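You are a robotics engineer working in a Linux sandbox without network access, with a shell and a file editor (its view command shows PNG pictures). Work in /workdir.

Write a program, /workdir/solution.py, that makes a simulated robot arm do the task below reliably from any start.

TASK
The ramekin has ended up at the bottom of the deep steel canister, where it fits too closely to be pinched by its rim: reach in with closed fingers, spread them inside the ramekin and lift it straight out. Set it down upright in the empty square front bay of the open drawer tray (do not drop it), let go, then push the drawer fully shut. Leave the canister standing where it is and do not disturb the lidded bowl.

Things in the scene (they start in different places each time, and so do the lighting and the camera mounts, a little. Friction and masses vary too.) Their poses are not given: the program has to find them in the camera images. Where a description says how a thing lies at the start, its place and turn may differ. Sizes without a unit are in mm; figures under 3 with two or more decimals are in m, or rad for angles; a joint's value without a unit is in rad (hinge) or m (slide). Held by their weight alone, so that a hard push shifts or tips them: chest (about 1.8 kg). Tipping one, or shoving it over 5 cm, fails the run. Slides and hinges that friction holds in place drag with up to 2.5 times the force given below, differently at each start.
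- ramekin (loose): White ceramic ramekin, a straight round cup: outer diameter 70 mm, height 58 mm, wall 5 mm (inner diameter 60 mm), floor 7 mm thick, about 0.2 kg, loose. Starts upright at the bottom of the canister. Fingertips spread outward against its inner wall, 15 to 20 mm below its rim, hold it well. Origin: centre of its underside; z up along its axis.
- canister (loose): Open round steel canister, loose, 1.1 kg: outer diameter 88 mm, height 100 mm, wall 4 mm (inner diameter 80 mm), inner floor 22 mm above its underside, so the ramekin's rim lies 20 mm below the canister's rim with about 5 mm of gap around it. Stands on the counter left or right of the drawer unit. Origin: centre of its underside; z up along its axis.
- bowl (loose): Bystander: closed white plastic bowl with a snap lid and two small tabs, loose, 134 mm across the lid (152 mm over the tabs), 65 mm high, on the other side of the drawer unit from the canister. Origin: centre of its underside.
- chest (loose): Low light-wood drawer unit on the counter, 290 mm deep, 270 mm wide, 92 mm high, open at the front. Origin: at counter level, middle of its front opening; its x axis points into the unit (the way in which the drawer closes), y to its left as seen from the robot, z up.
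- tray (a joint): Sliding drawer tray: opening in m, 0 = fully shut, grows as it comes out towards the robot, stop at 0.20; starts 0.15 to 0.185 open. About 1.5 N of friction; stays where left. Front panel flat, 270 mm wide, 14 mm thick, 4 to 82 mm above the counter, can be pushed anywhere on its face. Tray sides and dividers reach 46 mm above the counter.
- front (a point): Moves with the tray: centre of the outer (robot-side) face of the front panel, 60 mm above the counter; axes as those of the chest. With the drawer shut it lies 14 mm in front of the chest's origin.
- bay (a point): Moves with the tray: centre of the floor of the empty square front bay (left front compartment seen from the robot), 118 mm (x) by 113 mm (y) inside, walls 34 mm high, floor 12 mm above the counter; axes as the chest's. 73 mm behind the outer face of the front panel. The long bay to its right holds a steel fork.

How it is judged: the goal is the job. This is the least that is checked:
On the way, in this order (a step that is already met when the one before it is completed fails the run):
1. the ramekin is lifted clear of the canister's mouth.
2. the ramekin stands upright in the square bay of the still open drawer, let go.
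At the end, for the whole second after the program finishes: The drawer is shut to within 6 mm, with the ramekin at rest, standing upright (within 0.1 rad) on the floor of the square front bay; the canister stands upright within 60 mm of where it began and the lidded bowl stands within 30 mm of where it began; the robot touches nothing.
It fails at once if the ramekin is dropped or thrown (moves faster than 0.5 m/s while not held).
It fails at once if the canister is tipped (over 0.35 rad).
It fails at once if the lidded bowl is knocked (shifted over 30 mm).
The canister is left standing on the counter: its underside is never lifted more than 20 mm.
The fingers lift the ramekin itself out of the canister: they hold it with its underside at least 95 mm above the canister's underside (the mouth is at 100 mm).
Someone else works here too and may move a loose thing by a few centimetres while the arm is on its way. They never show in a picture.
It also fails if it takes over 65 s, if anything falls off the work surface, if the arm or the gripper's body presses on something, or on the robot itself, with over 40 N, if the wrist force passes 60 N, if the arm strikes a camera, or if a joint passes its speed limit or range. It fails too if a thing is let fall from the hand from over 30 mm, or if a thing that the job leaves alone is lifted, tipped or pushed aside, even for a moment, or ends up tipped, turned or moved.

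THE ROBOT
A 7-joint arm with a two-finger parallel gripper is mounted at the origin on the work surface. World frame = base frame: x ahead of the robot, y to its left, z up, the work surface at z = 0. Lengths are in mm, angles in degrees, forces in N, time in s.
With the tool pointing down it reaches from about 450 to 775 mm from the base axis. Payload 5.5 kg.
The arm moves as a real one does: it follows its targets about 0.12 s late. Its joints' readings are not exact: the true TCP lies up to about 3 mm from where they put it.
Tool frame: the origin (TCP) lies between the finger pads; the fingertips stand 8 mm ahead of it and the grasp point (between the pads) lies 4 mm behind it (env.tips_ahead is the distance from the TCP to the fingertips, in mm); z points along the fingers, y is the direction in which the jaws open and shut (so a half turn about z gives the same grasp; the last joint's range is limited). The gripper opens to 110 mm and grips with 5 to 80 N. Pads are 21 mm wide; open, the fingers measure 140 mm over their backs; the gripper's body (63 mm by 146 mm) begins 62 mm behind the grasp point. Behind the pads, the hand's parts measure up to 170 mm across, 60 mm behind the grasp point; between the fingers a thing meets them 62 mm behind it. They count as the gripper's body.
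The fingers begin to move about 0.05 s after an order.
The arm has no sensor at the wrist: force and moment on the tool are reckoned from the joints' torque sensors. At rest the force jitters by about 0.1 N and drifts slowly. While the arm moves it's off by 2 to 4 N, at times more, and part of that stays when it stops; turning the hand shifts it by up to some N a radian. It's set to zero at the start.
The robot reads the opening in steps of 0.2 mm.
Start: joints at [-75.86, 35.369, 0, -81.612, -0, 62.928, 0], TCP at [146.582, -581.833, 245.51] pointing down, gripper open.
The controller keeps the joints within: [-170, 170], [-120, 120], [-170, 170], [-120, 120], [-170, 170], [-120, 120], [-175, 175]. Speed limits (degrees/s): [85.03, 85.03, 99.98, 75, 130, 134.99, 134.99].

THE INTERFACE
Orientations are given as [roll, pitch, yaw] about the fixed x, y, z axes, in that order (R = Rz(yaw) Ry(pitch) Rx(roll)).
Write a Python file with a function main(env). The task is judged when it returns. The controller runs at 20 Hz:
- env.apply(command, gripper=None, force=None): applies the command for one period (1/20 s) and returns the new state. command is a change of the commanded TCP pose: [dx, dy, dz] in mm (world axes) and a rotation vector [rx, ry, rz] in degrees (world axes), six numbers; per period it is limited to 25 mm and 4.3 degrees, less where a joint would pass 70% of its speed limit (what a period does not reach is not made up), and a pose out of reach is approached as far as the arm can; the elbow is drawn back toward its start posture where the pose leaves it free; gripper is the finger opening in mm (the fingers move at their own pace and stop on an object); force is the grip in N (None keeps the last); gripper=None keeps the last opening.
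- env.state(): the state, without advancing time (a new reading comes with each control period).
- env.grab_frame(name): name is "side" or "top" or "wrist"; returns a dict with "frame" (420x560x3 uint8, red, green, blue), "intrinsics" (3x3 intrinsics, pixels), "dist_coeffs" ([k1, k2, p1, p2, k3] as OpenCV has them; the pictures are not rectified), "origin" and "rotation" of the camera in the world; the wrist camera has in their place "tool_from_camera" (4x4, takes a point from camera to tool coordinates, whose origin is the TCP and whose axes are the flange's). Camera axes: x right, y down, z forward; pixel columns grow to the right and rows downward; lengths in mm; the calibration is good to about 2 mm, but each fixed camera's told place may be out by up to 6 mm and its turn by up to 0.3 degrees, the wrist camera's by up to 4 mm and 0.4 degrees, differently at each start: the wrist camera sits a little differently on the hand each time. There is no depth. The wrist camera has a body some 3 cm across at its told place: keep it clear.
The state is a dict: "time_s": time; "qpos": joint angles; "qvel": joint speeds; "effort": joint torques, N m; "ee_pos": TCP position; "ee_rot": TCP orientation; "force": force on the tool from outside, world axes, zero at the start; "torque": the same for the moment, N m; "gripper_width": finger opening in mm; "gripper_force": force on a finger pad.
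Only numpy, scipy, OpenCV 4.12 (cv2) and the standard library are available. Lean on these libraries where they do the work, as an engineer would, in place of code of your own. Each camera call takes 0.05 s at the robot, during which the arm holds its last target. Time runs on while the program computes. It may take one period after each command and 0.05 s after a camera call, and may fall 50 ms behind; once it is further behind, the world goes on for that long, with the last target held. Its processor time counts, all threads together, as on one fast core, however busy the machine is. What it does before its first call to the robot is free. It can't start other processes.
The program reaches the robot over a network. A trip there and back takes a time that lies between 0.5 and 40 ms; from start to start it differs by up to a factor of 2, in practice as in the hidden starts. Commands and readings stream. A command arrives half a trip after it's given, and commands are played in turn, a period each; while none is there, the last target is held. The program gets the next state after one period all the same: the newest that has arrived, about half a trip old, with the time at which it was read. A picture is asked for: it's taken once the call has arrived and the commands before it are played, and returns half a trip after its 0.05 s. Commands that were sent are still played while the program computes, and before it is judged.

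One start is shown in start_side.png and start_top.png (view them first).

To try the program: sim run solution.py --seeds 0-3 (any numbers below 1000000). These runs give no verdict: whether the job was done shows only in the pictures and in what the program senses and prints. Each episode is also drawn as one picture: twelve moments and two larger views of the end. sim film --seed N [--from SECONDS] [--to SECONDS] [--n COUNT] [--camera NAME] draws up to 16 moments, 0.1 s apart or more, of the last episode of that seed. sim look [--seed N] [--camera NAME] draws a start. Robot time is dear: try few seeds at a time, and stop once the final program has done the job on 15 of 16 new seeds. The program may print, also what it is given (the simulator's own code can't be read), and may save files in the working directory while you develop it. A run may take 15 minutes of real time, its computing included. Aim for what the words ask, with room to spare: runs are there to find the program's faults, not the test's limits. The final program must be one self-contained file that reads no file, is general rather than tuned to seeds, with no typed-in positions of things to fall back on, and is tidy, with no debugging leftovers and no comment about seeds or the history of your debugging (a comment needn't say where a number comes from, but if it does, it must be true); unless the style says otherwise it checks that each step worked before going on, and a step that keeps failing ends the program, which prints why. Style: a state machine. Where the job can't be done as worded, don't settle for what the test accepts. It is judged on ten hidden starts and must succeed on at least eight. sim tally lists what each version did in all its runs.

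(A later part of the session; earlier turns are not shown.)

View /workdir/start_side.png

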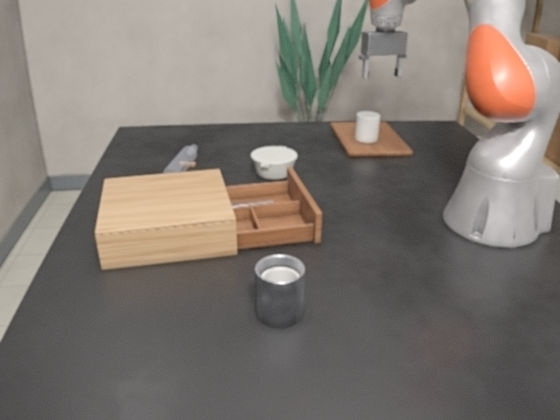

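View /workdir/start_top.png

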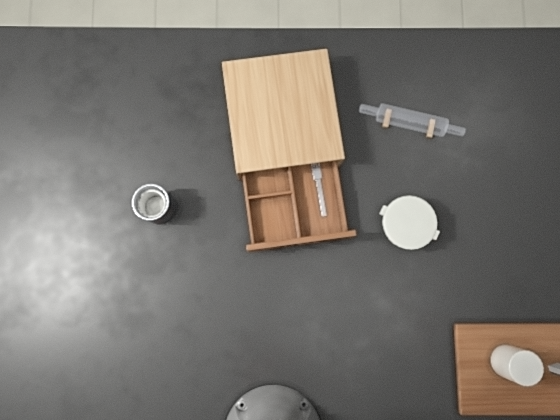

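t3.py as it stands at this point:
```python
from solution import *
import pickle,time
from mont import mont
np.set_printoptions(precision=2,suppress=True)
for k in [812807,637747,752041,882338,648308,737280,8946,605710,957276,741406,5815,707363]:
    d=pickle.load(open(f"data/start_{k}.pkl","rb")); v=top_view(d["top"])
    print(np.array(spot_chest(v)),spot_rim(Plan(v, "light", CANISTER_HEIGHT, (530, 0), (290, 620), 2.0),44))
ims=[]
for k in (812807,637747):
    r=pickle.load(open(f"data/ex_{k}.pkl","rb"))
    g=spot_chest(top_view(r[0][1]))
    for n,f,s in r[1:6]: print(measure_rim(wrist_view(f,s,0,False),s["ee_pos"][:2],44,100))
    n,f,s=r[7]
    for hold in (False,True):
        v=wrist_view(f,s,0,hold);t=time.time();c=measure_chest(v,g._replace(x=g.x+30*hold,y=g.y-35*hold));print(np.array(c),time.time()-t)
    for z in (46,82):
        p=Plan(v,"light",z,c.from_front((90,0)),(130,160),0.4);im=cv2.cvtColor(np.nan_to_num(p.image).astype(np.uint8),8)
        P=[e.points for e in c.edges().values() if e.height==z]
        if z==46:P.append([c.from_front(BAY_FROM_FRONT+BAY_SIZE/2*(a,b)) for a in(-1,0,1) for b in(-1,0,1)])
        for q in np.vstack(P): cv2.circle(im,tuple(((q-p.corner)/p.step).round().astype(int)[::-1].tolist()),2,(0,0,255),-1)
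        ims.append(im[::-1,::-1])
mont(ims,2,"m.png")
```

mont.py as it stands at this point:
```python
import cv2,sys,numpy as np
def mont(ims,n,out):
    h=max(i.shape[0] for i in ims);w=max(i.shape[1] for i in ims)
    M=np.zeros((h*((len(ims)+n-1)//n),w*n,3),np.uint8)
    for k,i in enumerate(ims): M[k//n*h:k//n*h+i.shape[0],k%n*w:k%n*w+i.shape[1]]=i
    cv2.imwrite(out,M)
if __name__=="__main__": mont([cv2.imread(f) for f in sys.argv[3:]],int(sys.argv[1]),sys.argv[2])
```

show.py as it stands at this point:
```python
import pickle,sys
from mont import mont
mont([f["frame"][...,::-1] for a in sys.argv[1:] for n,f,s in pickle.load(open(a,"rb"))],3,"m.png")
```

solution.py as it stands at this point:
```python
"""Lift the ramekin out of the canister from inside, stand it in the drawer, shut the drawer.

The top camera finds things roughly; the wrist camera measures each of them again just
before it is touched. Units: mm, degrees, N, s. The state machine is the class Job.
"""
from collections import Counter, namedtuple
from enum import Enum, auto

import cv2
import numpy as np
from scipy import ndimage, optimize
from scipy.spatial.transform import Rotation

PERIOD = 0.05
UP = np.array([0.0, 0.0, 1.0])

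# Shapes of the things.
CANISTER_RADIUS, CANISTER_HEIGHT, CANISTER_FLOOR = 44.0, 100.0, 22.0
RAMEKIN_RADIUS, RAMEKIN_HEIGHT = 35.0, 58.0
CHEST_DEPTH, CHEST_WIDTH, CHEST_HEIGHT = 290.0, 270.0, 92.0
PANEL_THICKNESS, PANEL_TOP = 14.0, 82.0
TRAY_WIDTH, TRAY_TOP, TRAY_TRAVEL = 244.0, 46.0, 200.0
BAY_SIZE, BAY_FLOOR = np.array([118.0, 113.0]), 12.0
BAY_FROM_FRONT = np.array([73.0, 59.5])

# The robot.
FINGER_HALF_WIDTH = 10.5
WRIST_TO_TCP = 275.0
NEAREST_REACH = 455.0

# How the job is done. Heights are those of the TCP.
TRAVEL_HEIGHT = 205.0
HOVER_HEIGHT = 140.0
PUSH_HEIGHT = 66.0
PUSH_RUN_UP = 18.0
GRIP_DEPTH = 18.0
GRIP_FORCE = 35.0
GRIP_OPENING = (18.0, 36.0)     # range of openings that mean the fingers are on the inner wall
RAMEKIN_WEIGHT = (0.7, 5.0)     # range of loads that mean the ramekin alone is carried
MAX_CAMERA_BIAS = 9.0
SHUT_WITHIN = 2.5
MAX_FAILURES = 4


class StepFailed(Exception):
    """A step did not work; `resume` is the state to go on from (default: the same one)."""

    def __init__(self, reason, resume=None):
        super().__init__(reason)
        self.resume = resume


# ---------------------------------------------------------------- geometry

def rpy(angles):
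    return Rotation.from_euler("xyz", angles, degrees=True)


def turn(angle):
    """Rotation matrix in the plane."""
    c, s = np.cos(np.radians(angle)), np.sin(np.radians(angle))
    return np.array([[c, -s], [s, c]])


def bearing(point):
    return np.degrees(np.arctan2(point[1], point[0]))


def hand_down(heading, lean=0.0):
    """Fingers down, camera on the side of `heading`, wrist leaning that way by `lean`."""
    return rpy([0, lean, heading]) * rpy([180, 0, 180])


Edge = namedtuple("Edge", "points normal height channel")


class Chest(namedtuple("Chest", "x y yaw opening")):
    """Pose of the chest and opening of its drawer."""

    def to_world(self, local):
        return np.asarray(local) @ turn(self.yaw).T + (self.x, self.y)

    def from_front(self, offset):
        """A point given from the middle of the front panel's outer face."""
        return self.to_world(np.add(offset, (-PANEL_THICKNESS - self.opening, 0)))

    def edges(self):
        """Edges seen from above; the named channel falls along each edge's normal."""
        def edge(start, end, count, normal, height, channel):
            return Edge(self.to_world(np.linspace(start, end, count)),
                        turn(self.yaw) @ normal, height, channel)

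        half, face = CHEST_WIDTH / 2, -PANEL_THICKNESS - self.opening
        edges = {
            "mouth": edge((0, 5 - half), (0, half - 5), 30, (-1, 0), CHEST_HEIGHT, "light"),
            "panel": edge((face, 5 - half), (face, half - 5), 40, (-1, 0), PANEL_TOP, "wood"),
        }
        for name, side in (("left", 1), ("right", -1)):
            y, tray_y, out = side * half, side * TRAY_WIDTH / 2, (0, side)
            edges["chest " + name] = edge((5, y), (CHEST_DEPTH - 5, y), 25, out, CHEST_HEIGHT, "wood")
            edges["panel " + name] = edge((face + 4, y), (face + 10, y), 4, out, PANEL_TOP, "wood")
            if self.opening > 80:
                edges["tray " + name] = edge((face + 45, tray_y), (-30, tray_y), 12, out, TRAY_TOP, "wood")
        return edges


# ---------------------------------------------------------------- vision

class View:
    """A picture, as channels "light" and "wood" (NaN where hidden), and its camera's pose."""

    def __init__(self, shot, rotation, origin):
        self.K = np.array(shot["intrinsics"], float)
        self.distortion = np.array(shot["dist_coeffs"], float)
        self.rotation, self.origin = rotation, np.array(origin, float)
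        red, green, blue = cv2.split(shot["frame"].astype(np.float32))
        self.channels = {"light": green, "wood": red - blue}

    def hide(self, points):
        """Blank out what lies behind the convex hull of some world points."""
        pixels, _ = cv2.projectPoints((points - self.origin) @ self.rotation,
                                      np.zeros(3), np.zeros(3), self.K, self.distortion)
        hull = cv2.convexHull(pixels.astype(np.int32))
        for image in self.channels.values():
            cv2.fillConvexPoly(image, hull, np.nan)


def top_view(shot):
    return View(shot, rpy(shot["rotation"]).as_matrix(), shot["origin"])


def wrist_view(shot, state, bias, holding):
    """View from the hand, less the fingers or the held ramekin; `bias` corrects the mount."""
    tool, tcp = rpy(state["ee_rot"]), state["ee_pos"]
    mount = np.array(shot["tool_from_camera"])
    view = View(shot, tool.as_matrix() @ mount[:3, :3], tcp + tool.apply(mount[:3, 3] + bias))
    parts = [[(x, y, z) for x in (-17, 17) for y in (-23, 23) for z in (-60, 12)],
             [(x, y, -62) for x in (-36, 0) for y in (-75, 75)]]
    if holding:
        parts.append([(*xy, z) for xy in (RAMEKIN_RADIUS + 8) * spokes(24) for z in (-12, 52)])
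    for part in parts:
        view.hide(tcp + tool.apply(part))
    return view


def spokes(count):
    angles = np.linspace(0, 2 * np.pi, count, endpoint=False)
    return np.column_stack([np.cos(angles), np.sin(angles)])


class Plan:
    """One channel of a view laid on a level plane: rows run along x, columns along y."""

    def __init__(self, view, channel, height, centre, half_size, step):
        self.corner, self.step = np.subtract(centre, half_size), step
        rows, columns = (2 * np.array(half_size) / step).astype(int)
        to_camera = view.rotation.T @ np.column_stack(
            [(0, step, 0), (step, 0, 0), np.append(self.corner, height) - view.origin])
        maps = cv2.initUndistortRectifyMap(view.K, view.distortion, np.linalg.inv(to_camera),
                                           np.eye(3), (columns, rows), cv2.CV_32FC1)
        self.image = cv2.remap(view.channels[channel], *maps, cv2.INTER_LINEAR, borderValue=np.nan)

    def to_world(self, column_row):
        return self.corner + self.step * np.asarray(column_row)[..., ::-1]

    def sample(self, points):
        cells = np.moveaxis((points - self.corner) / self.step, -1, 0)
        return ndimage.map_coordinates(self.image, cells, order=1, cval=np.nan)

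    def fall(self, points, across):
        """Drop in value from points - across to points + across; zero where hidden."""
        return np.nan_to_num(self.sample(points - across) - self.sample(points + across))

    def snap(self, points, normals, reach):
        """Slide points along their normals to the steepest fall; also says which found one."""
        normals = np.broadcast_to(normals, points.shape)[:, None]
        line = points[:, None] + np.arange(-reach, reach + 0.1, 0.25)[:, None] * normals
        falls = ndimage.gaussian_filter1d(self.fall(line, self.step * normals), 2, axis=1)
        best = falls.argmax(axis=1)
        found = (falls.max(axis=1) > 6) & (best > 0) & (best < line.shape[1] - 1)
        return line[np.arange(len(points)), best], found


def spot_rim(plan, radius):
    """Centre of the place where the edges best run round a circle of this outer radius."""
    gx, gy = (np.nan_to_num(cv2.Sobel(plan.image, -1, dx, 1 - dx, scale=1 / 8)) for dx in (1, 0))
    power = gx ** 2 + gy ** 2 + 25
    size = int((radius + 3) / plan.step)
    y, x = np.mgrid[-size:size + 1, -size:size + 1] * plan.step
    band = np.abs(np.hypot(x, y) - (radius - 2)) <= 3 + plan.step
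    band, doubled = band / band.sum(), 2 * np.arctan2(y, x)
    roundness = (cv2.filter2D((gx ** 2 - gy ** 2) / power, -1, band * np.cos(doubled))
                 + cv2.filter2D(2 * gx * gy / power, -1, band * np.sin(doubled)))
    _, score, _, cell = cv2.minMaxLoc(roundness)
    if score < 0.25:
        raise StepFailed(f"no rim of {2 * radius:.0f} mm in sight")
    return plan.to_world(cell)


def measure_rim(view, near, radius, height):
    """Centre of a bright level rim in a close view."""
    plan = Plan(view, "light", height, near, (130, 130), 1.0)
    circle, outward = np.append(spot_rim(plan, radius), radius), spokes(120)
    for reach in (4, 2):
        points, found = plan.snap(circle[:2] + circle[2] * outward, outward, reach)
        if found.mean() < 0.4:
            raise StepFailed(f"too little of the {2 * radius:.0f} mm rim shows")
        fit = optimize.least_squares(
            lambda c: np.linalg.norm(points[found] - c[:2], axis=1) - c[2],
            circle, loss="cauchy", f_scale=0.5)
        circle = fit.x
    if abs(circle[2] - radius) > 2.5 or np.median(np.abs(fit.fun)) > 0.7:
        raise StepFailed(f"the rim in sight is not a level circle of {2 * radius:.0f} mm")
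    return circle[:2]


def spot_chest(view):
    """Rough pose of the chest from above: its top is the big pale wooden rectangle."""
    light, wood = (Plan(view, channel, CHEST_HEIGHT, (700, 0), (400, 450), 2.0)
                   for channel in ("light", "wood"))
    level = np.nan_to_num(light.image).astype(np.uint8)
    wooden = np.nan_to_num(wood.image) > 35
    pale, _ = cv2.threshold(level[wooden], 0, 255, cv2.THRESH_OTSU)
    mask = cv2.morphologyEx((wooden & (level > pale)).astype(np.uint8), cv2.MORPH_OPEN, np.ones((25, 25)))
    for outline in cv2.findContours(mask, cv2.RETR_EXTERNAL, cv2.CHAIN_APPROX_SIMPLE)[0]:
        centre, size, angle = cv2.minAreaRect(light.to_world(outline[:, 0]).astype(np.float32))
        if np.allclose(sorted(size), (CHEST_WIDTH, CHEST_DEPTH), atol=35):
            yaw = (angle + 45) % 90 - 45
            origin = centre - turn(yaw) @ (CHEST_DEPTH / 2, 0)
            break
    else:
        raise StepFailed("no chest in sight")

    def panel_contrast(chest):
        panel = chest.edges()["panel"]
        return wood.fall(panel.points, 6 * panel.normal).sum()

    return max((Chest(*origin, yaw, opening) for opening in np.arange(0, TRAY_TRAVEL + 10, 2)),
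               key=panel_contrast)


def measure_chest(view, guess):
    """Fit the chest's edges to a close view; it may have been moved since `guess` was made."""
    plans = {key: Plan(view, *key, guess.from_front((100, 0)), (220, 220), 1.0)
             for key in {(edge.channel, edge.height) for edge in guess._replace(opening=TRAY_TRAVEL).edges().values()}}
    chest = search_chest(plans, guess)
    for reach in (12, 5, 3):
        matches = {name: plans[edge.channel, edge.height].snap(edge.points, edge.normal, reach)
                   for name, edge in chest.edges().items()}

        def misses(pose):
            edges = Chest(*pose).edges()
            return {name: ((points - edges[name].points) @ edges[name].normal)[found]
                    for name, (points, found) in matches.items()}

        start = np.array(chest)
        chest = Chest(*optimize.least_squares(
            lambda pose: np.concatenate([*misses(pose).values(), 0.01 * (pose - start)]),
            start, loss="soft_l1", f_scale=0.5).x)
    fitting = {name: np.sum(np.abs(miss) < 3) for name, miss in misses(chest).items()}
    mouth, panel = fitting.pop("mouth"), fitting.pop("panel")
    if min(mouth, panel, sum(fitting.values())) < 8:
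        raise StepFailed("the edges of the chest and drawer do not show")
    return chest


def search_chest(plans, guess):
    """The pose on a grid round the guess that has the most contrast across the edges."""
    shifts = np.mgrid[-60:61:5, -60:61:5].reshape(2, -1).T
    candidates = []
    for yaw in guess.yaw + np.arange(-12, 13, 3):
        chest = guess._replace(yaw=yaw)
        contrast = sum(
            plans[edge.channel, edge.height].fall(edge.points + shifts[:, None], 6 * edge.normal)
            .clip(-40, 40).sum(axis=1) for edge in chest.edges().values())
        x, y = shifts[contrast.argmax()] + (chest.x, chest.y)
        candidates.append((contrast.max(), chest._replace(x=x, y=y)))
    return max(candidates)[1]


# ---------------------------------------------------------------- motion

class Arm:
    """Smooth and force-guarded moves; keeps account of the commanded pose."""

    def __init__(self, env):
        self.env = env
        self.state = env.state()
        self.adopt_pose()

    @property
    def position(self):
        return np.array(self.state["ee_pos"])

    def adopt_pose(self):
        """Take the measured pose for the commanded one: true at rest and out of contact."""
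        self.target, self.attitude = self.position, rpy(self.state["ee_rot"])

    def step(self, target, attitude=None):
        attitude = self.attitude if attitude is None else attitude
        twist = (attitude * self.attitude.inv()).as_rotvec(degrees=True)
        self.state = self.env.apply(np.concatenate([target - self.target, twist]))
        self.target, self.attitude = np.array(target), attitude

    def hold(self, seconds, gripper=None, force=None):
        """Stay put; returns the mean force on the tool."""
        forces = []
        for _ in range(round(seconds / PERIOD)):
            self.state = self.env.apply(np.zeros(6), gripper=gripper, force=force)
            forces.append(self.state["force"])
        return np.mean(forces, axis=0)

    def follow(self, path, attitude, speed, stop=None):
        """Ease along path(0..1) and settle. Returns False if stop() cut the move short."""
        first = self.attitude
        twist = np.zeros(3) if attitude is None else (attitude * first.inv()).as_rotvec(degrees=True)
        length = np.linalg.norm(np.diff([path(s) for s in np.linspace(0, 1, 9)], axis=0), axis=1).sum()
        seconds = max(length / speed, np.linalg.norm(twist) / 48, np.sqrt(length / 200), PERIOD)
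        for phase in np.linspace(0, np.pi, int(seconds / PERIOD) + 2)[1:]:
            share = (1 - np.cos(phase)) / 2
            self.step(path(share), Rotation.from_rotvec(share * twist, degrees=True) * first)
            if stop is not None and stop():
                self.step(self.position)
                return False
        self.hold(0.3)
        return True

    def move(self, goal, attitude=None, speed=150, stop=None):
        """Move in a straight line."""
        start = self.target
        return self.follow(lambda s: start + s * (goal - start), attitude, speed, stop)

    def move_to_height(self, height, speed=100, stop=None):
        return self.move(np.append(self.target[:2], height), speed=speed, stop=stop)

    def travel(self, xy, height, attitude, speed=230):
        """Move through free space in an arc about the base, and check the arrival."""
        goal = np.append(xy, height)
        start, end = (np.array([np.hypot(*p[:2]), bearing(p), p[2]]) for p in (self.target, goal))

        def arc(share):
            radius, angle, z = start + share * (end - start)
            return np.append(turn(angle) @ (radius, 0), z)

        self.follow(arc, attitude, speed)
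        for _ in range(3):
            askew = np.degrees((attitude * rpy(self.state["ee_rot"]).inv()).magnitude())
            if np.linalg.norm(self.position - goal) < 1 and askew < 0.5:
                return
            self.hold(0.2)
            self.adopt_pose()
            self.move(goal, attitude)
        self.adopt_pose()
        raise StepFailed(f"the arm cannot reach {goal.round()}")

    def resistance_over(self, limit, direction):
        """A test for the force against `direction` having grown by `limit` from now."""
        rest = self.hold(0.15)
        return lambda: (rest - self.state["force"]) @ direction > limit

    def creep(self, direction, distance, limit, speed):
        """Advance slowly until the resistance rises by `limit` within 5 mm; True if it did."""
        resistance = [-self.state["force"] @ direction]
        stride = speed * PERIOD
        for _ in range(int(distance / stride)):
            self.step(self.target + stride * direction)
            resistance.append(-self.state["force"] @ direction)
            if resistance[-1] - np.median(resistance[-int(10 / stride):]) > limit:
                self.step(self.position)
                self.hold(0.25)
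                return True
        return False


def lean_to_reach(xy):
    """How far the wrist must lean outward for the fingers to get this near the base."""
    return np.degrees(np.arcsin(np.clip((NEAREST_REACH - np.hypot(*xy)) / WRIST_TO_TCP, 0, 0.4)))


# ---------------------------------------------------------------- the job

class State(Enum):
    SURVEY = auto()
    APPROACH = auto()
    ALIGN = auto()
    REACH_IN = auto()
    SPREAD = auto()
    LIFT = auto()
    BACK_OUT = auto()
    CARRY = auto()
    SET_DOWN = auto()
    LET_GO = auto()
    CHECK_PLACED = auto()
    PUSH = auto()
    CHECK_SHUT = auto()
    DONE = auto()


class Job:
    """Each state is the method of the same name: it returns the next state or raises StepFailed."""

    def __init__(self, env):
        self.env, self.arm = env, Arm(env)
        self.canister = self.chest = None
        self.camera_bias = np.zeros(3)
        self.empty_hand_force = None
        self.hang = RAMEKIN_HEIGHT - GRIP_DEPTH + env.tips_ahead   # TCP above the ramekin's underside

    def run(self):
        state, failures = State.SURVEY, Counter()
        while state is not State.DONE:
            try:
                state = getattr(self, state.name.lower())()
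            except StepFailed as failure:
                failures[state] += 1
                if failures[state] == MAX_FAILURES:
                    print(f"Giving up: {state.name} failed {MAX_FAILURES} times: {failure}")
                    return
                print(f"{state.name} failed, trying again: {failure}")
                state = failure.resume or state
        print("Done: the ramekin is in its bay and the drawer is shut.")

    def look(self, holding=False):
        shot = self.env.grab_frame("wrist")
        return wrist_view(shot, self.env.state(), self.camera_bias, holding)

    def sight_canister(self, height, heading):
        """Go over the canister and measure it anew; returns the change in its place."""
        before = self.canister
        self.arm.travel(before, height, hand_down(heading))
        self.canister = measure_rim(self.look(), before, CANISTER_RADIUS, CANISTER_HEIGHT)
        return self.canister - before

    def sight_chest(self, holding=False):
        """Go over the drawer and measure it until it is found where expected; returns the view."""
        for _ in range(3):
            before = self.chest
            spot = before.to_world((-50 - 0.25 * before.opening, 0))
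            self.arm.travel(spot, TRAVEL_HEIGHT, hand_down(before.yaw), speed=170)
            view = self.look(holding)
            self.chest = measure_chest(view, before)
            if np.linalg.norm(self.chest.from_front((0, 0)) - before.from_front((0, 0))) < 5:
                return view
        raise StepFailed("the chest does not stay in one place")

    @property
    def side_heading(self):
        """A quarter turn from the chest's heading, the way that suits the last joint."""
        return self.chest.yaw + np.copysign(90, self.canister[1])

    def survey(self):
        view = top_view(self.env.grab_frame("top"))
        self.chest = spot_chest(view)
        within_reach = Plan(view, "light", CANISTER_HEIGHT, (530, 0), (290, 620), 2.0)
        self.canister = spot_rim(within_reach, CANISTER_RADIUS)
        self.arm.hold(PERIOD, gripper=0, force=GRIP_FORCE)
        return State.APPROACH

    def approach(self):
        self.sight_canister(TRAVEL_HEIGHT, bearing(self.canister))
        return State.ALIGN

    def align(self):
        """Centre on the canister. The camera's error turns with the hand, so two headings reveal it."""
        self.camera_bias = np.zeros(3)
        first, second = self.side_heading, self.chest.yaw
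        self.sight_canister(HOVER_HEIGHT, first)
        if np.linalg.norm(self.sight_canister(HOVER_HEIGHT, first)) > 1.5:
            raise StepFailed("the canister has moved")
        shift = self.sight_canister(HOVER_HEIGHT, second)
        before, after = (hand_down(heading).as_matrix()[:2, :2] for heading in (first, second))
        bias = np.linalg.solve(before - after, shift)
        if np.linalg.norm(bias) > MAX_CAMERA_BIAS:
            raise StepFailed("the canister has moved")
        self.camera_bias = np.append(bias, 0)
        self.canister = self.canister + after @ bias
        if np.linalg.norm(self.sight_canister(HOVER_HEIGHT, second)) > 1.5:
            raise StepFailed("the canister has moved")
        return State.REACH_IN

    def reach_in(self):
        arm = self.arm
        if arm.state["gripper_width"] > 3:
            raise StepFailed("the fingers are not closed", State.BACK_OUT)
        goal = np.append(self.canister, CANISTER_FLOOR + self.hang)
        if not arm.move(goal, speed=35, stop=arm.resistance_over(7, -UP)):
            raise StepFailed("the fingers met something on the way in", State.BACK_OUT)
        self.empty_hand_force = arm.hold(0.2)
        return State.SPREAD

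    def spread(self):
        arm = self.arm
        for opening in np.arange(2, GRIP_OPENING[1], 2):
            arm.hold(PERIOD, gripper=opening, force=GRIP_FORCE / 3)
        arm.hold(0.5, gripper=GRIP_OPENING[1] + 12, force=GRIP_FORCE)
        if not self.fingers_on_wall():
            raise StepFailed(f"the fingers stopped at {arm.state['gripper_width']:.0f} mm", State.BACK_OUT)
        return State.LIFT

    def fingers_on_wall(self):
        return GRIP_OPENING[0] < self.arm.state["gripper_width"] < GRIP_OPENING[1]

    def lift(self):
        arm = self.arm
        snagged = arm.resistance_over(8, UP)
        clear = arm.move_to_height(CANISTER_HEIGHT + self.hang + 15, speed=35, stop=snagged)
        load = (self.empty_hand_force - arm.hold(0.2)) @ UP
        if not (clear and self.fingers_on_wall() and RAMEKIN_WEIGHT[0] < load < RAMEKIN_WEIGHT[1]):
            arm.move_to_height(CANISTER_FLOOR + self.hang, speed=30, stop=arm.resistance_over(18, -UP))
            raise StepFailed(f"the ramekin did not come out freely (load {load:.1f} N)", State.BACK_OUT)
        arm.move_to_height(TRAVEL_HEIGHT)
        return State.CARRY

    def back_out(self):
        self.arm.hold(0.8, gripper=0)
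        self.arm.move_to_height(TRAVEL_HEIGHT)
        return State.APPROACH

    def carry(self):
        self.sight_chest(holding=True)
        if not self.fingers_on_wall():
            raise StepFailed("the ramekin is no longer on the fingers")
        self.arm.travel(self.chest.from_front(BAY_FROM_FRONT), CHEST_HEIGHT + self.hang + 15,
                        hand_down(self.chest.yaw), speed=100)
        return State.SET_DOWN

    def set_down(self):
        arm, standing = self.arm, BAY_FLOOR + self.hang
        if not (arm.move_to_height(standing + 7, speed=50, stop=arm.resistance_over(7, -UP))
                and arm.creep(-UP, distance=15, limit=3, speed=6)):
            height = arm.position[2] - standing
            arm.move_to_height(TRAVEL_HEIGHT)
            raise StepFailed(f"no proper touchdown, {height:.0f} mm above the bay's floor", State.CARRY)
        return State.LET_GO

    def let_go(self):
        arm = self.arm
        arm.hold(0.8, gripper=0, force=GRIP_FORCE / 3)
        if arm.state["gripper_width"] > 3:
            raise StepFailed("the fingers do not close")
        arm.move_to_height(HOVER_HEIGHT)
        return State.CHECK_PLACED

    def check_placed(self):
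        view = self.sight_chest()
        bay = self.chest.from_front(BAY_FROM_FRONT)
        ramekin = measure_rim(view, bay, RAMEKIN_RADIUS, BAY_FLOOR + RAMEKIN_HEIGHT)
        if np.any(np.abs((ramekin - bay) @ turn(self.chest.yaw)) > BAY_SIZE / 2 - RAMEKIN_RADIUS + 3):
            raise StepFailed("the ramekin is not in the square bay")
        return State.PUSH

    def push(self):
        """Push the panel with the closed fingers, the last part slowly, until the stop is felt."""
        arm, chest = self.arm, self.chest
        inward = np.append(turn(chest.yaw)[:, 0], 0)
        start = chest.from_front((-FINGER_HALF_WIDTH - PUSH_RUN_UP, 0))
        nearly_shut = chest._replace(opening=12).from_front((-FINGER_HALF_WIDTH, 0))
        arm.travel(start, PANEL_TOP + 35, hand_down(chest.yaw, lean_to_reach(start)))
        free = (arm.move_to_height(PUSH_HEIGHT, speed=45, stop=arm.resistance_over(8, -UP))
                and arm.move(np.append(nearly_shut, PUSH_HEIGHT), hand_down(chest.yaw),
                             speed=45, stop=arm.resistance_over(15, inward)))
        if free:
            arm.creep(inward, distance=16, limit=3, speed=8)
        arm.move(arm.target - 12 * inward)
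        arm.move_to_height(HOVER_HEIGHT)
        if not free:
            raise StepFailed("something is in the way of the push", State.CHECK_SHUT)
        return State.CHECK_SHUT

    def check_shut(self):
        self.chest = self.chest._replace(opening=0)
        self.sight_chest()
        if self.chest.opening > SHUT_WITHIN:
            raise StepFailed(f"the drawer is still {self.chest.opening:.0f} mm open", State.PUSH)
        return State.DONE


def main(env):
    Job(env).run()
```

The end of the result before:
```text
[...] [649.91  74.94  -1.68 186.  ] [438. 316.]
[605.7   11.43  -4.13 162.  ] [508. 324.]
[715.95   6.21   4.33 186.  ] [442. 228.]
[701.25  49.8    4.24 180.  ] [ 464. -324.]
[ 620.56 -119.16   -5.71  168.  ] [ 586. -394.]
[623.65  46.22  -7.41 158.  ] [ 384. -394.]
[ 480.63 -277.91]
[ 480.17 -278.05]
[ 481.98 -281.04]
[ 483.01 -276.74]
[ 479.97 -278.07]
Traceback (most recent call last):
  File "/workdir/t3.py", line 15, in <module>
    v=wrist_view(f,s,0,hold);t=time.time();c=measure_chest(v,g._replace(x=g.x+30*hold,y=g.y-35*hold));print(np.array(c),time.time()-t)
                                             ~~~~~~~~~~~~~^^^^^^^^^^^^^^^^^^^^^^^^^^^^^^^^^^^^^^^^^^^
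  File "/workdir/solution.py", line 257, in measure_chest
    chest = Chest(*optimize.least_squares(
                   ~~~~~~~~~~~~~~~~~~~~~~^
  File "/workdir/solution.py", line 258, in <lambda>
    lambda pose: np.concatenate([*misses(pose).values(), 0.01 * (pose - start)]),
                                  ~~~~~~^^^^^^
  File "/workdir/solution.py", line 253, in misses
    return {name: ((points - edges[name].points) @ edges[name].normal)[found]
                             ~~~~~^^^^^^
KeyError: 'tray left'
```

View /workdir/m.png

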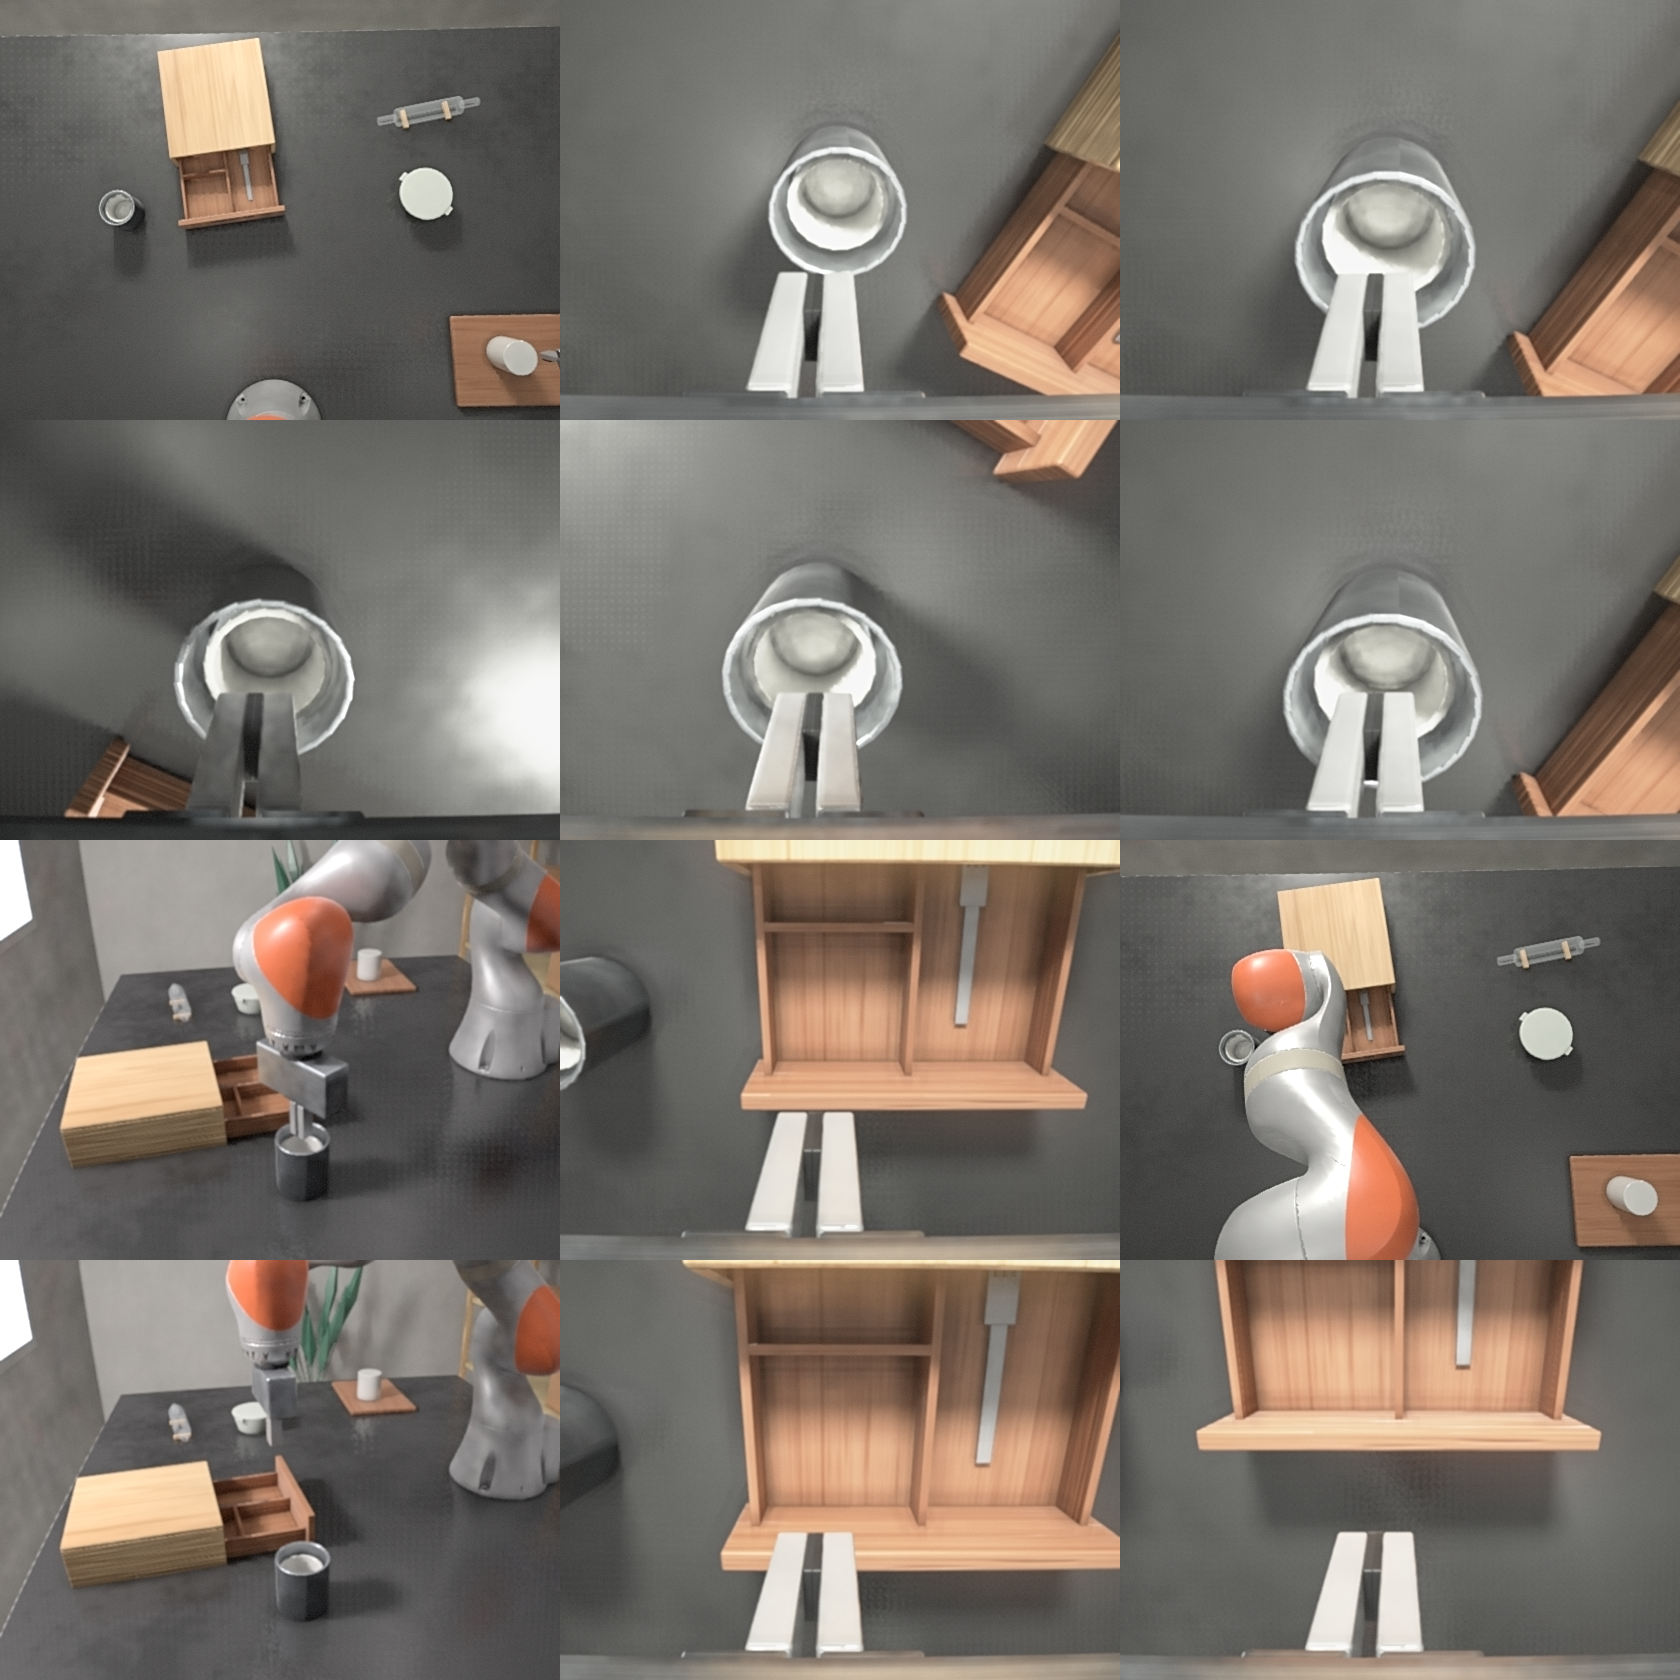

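```bash
cd /workdir; cat > ed.py <<'E'
def rep(*pairs):
    s=open("solution.py").read()
    for a,b in zip(pairs[::2],pairs[1::2]):
        assert s.count(a)==1,(s.count(a),a)
        s=s.replace(a,b)
    open("solution.py","w").write(s)
E
python3 - <<'E'
from ed import rep
rep('''            if self.opening > 80:
                edges["tray " + name] = edge((face + 45, tray_y), (-30, tray_y), 12, out, TRAY_TOP, "wood")
        return edges
''','''            edges["tray " + name] = edge((face + 45, tray_y), (face + 130, tray_y), 12, out, TRAY_TOP, "wood")
        return edges

    def exposed_edges(self):
        """The edges, less those of the tray when it is mostly inside the chest."""
        return {name: edge for name, edge in self.edges().items()
                if self.opening > 120 or not name.startswith("tray")}
''',
'guess._replace(opening=TRAY_TRAVEL).edges()','guess.edges()',
'for name, edge in chest.edges().items()}','for name, edge in chest.exposed_edges().items()}',
'for edge in chest.edges().values())','for edge in chest.exposed_edges().values())',
'''        chest = Chest(*optimize.least_squares(
            lambda pose: np.concatenate([*misses(pose).values(), 0.01 * (pose - start)]),
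            start, loss="soft_l1", f_scale=0.5).x)
''','''        fit = optimize.least_squares(
            lambda change: np.concatenate([*misses(start + change).values(), 0.01 * change]),
            np.zeros(4), loss="soft_l1", f_scale=0.5, ftol=1e-4)
        chest = Chest(*(start + fit.x))
''',
'''        self.chest = self.chest._replace(opening=0)
''','',
'''        arm.move(arm.target - 12 * inward)
''','''        gap = (chest.to_world((-PANEL_THICKNESS - FINGER_HALF_WIDTH, 0)) - arm.position[:2]) @ inward[:2]
        self.chest = chest._replace(opening=np.clip(gap, 0, chest.opening))
        arm.move(arm.target - 12 * inward)
''')
E
python3 t3.py
```

View /workdir/m.png

```text
[639.24 -27.05  -7.98 180.  ] [ 484. -276.]
[695.64 124.83   7.13 164.  ] [552. 386.]
[662.2    1.38  -6.44 176.  ] [ 468. -262.]
[676.81  72.21   1.11 158.  ] [ 572. -356.]
[692.51 -66.62  -6.95 174.  ] [448. 394.]
[693.46  18.87  -3.62 156.  ] [466. 412.]
[649.91  74.94  -1.68 186.  ] [438. 316.]
[605.7   11.43  -4.13 162.  ] [508. 324.]
[715.95   6.21   4.33 186.  ] [442. 228.]
[701.25  49.8    4.24 180.  ] [ 464. -324.]
[ 620.56 -119.16   -5.71  168.  ] [ 586. -394.]
[623.65  46.22  -7.41 158.  ] [ 384. -394.]
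[ 480.63 -277.91]
[ 480.17 -278.05]
[ 481.98 -281.04]
[ 483.01 -276.74]
[ 479.97 -278.07]
[635.08 -28.26  -8.14 177.56] 0.07815766334533691
[635.04 -28.45  -8.19 177.39] 0.08495664596557617
[555.39 380.92]
[555.47 380.74]
[557.03 375.86]
[560.45 382.03]
[555.54 380.71]
[701.14 119.23   6.84 160.72] 0.07666230201721191
[701.15 119.21   6.79 160.62] 0.07699394226074219
```

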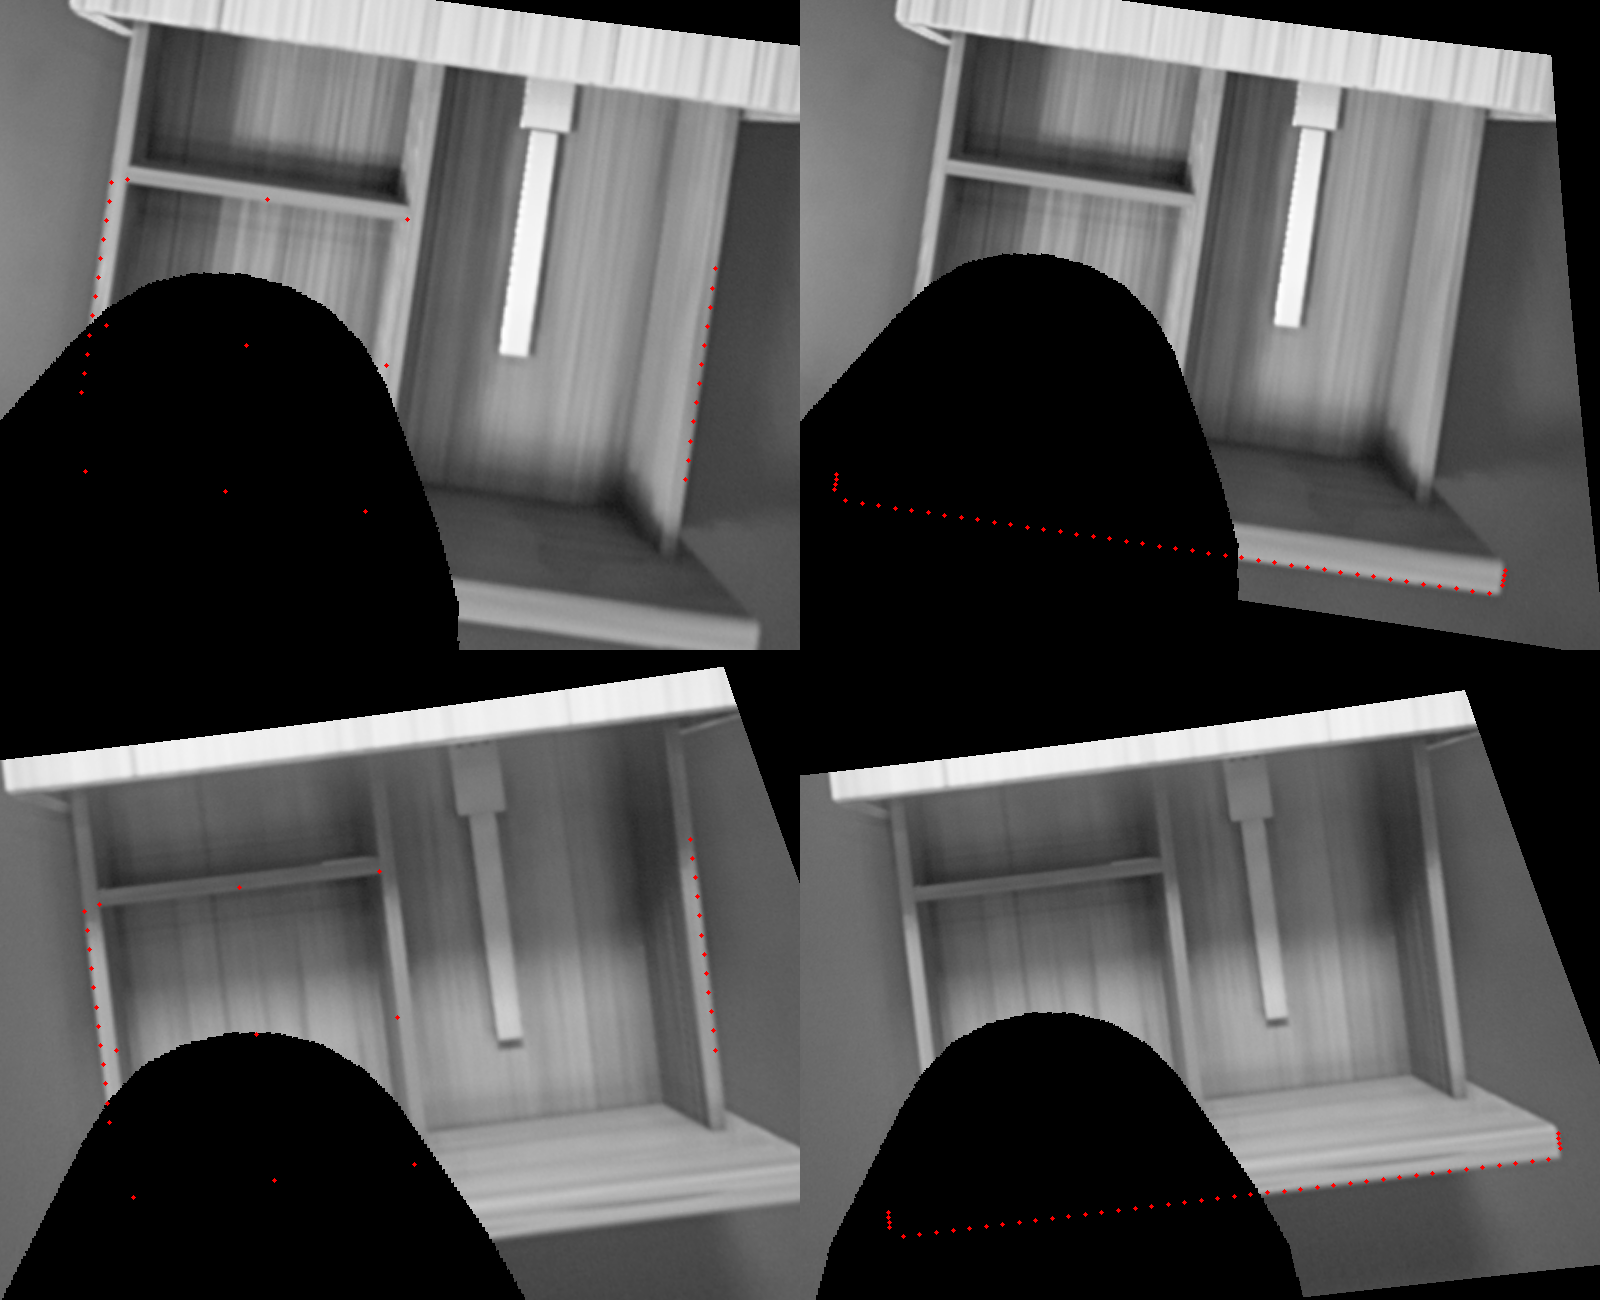

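```bash
cd /workdir; python3 - <<'E'
from ed import rep
rep("244.0, 46.0","246.0, 46.0","59.5","60.5","0.25 * before.opening, 0))","0.25 * before.opening, 50 if holding else 0))","(face, half - 5), 40","(face, half - 5), 50")
E
cat > wrap.txt <<'E'

import pickle
class Spy:
    def __init__(s,env): s.env=env; s.tips_ahead=env.tips_ahead; s.log=[]; s.shots=[]; s.name=""; s.job=None
    def state(s): return s.env.state()
    def apply(s,c,**k):
        st=s.env.apply(c,**k); s.log.append((s.name,st,s.job.arm.target.copy())); return st
    def grab_frame(s,n):
        f=s.env.grab_frame(n); s.shots.append((s.name,f,s.env.state(),s.job.camera_bias,None if s.job.chest is None else tuple(s.job.chest))); return f
def main(env):
    np.set_printoptions(precision=1,suppress=True,linewidth=200)
    spy=Spy(env); job=Job(spy); spy.job=job
    def wrap(n):
        f=getattr(job,n)
        def g():
            spy.name=n
            try: return f()
            finally:
                s=env.state()
                x={"survey":(job.canister,np.array(job.chest)),"approach":(job.canister,),"align":(job.canister,job.camera_bias),"carry":(np.array(job.chest),),"check_placed":(np.array(job.chest),),"push":(np.array(job.chest),),"check_shut":(np.array(job.chest),)}.get(n,(s["ee_pos"],s["force"],round(s["gripper_width"],1)))
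                print("%.1f %s"%(s["time_s"],n),*x)
        setattr(job,n,g)
    for st in State:
        if st is not State.DONE: wrap(st.name.lower())
    try: job.run()
    finally:
        spy.name="end"; spy.grab_frame("side")
        key=int(abs(spy.shots[0][1]["origin"][0]*1e4))%1000000; print("key",key)
        pickle.dump((spy.log,spy.shots),open(f"data/run_{key}.pkl","wb"))
E
cat > go.sh <<'E'
cat solution.py wrap.txt > dbg.py; sim run dbg.py --seeds $1 | tee -a runs.log
E
cat > show.py <<'E'
import pickle,sys
from mont import mont
mont([x[1]["frame"][...,::-1] for a in sys.argv[1:] for x in pickle.load(open(f"data/run_{a}.pkl","rb"))[1]],3,"m.png")
E
sh go.sh 0; python3 show.py 812807
```

View /workdir/m.png

```text
seed 0: ran (39.33 s, 0.26 s of it while the program computed)
  peaks (forces smoothed over 0.04 s; joint_speed as a share of its limit): {'wrist_N': 5.86, 'joint_speed': 0.47}
  printed:
    0.1 survey [ 484. -276.] [639.2 -27.1  -8.  180. ]
    2.5 approach [ 480.6 -277.9]
    7.6 align [ 482.2 -278.9] [-2.2  0.3  0. ]
    10.3 reach_in [ 482.2 -278.9   70. ] [-7.9 -4.6  0.9] 0.5
    11.6 spread [ 482.2 -278.9   70. ] [-8.1 -4.2  0.8] 27.6
    15.8 lift [ 482.1 -278.9  204.9] [-6.5 -2.8 -4.5] 27.6
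    19.1 carry [637.5 -28.5  -8.3 175. ]
    22.9 set_down [531.4  48.   59.9] [-8.1 -2.3  1.8] 27.6
    24.9 let_go [531.4  48.  140. ] [-9.3 -1.7 -0.7] 0.5
    26.0 check_placed [637.8 -28.8  -8.2 175.4]
    36.9 push [637.8 -28.8  -8.2   0. ]
    38.0 check_shut [641.9 -30.1  -8.    0.1]
    Done: the ramekin is in its bay and the drawer is shut.
    key 812807
seed 0 drawn, picture: /workdir/pics/film_15_0.png
1 run
```

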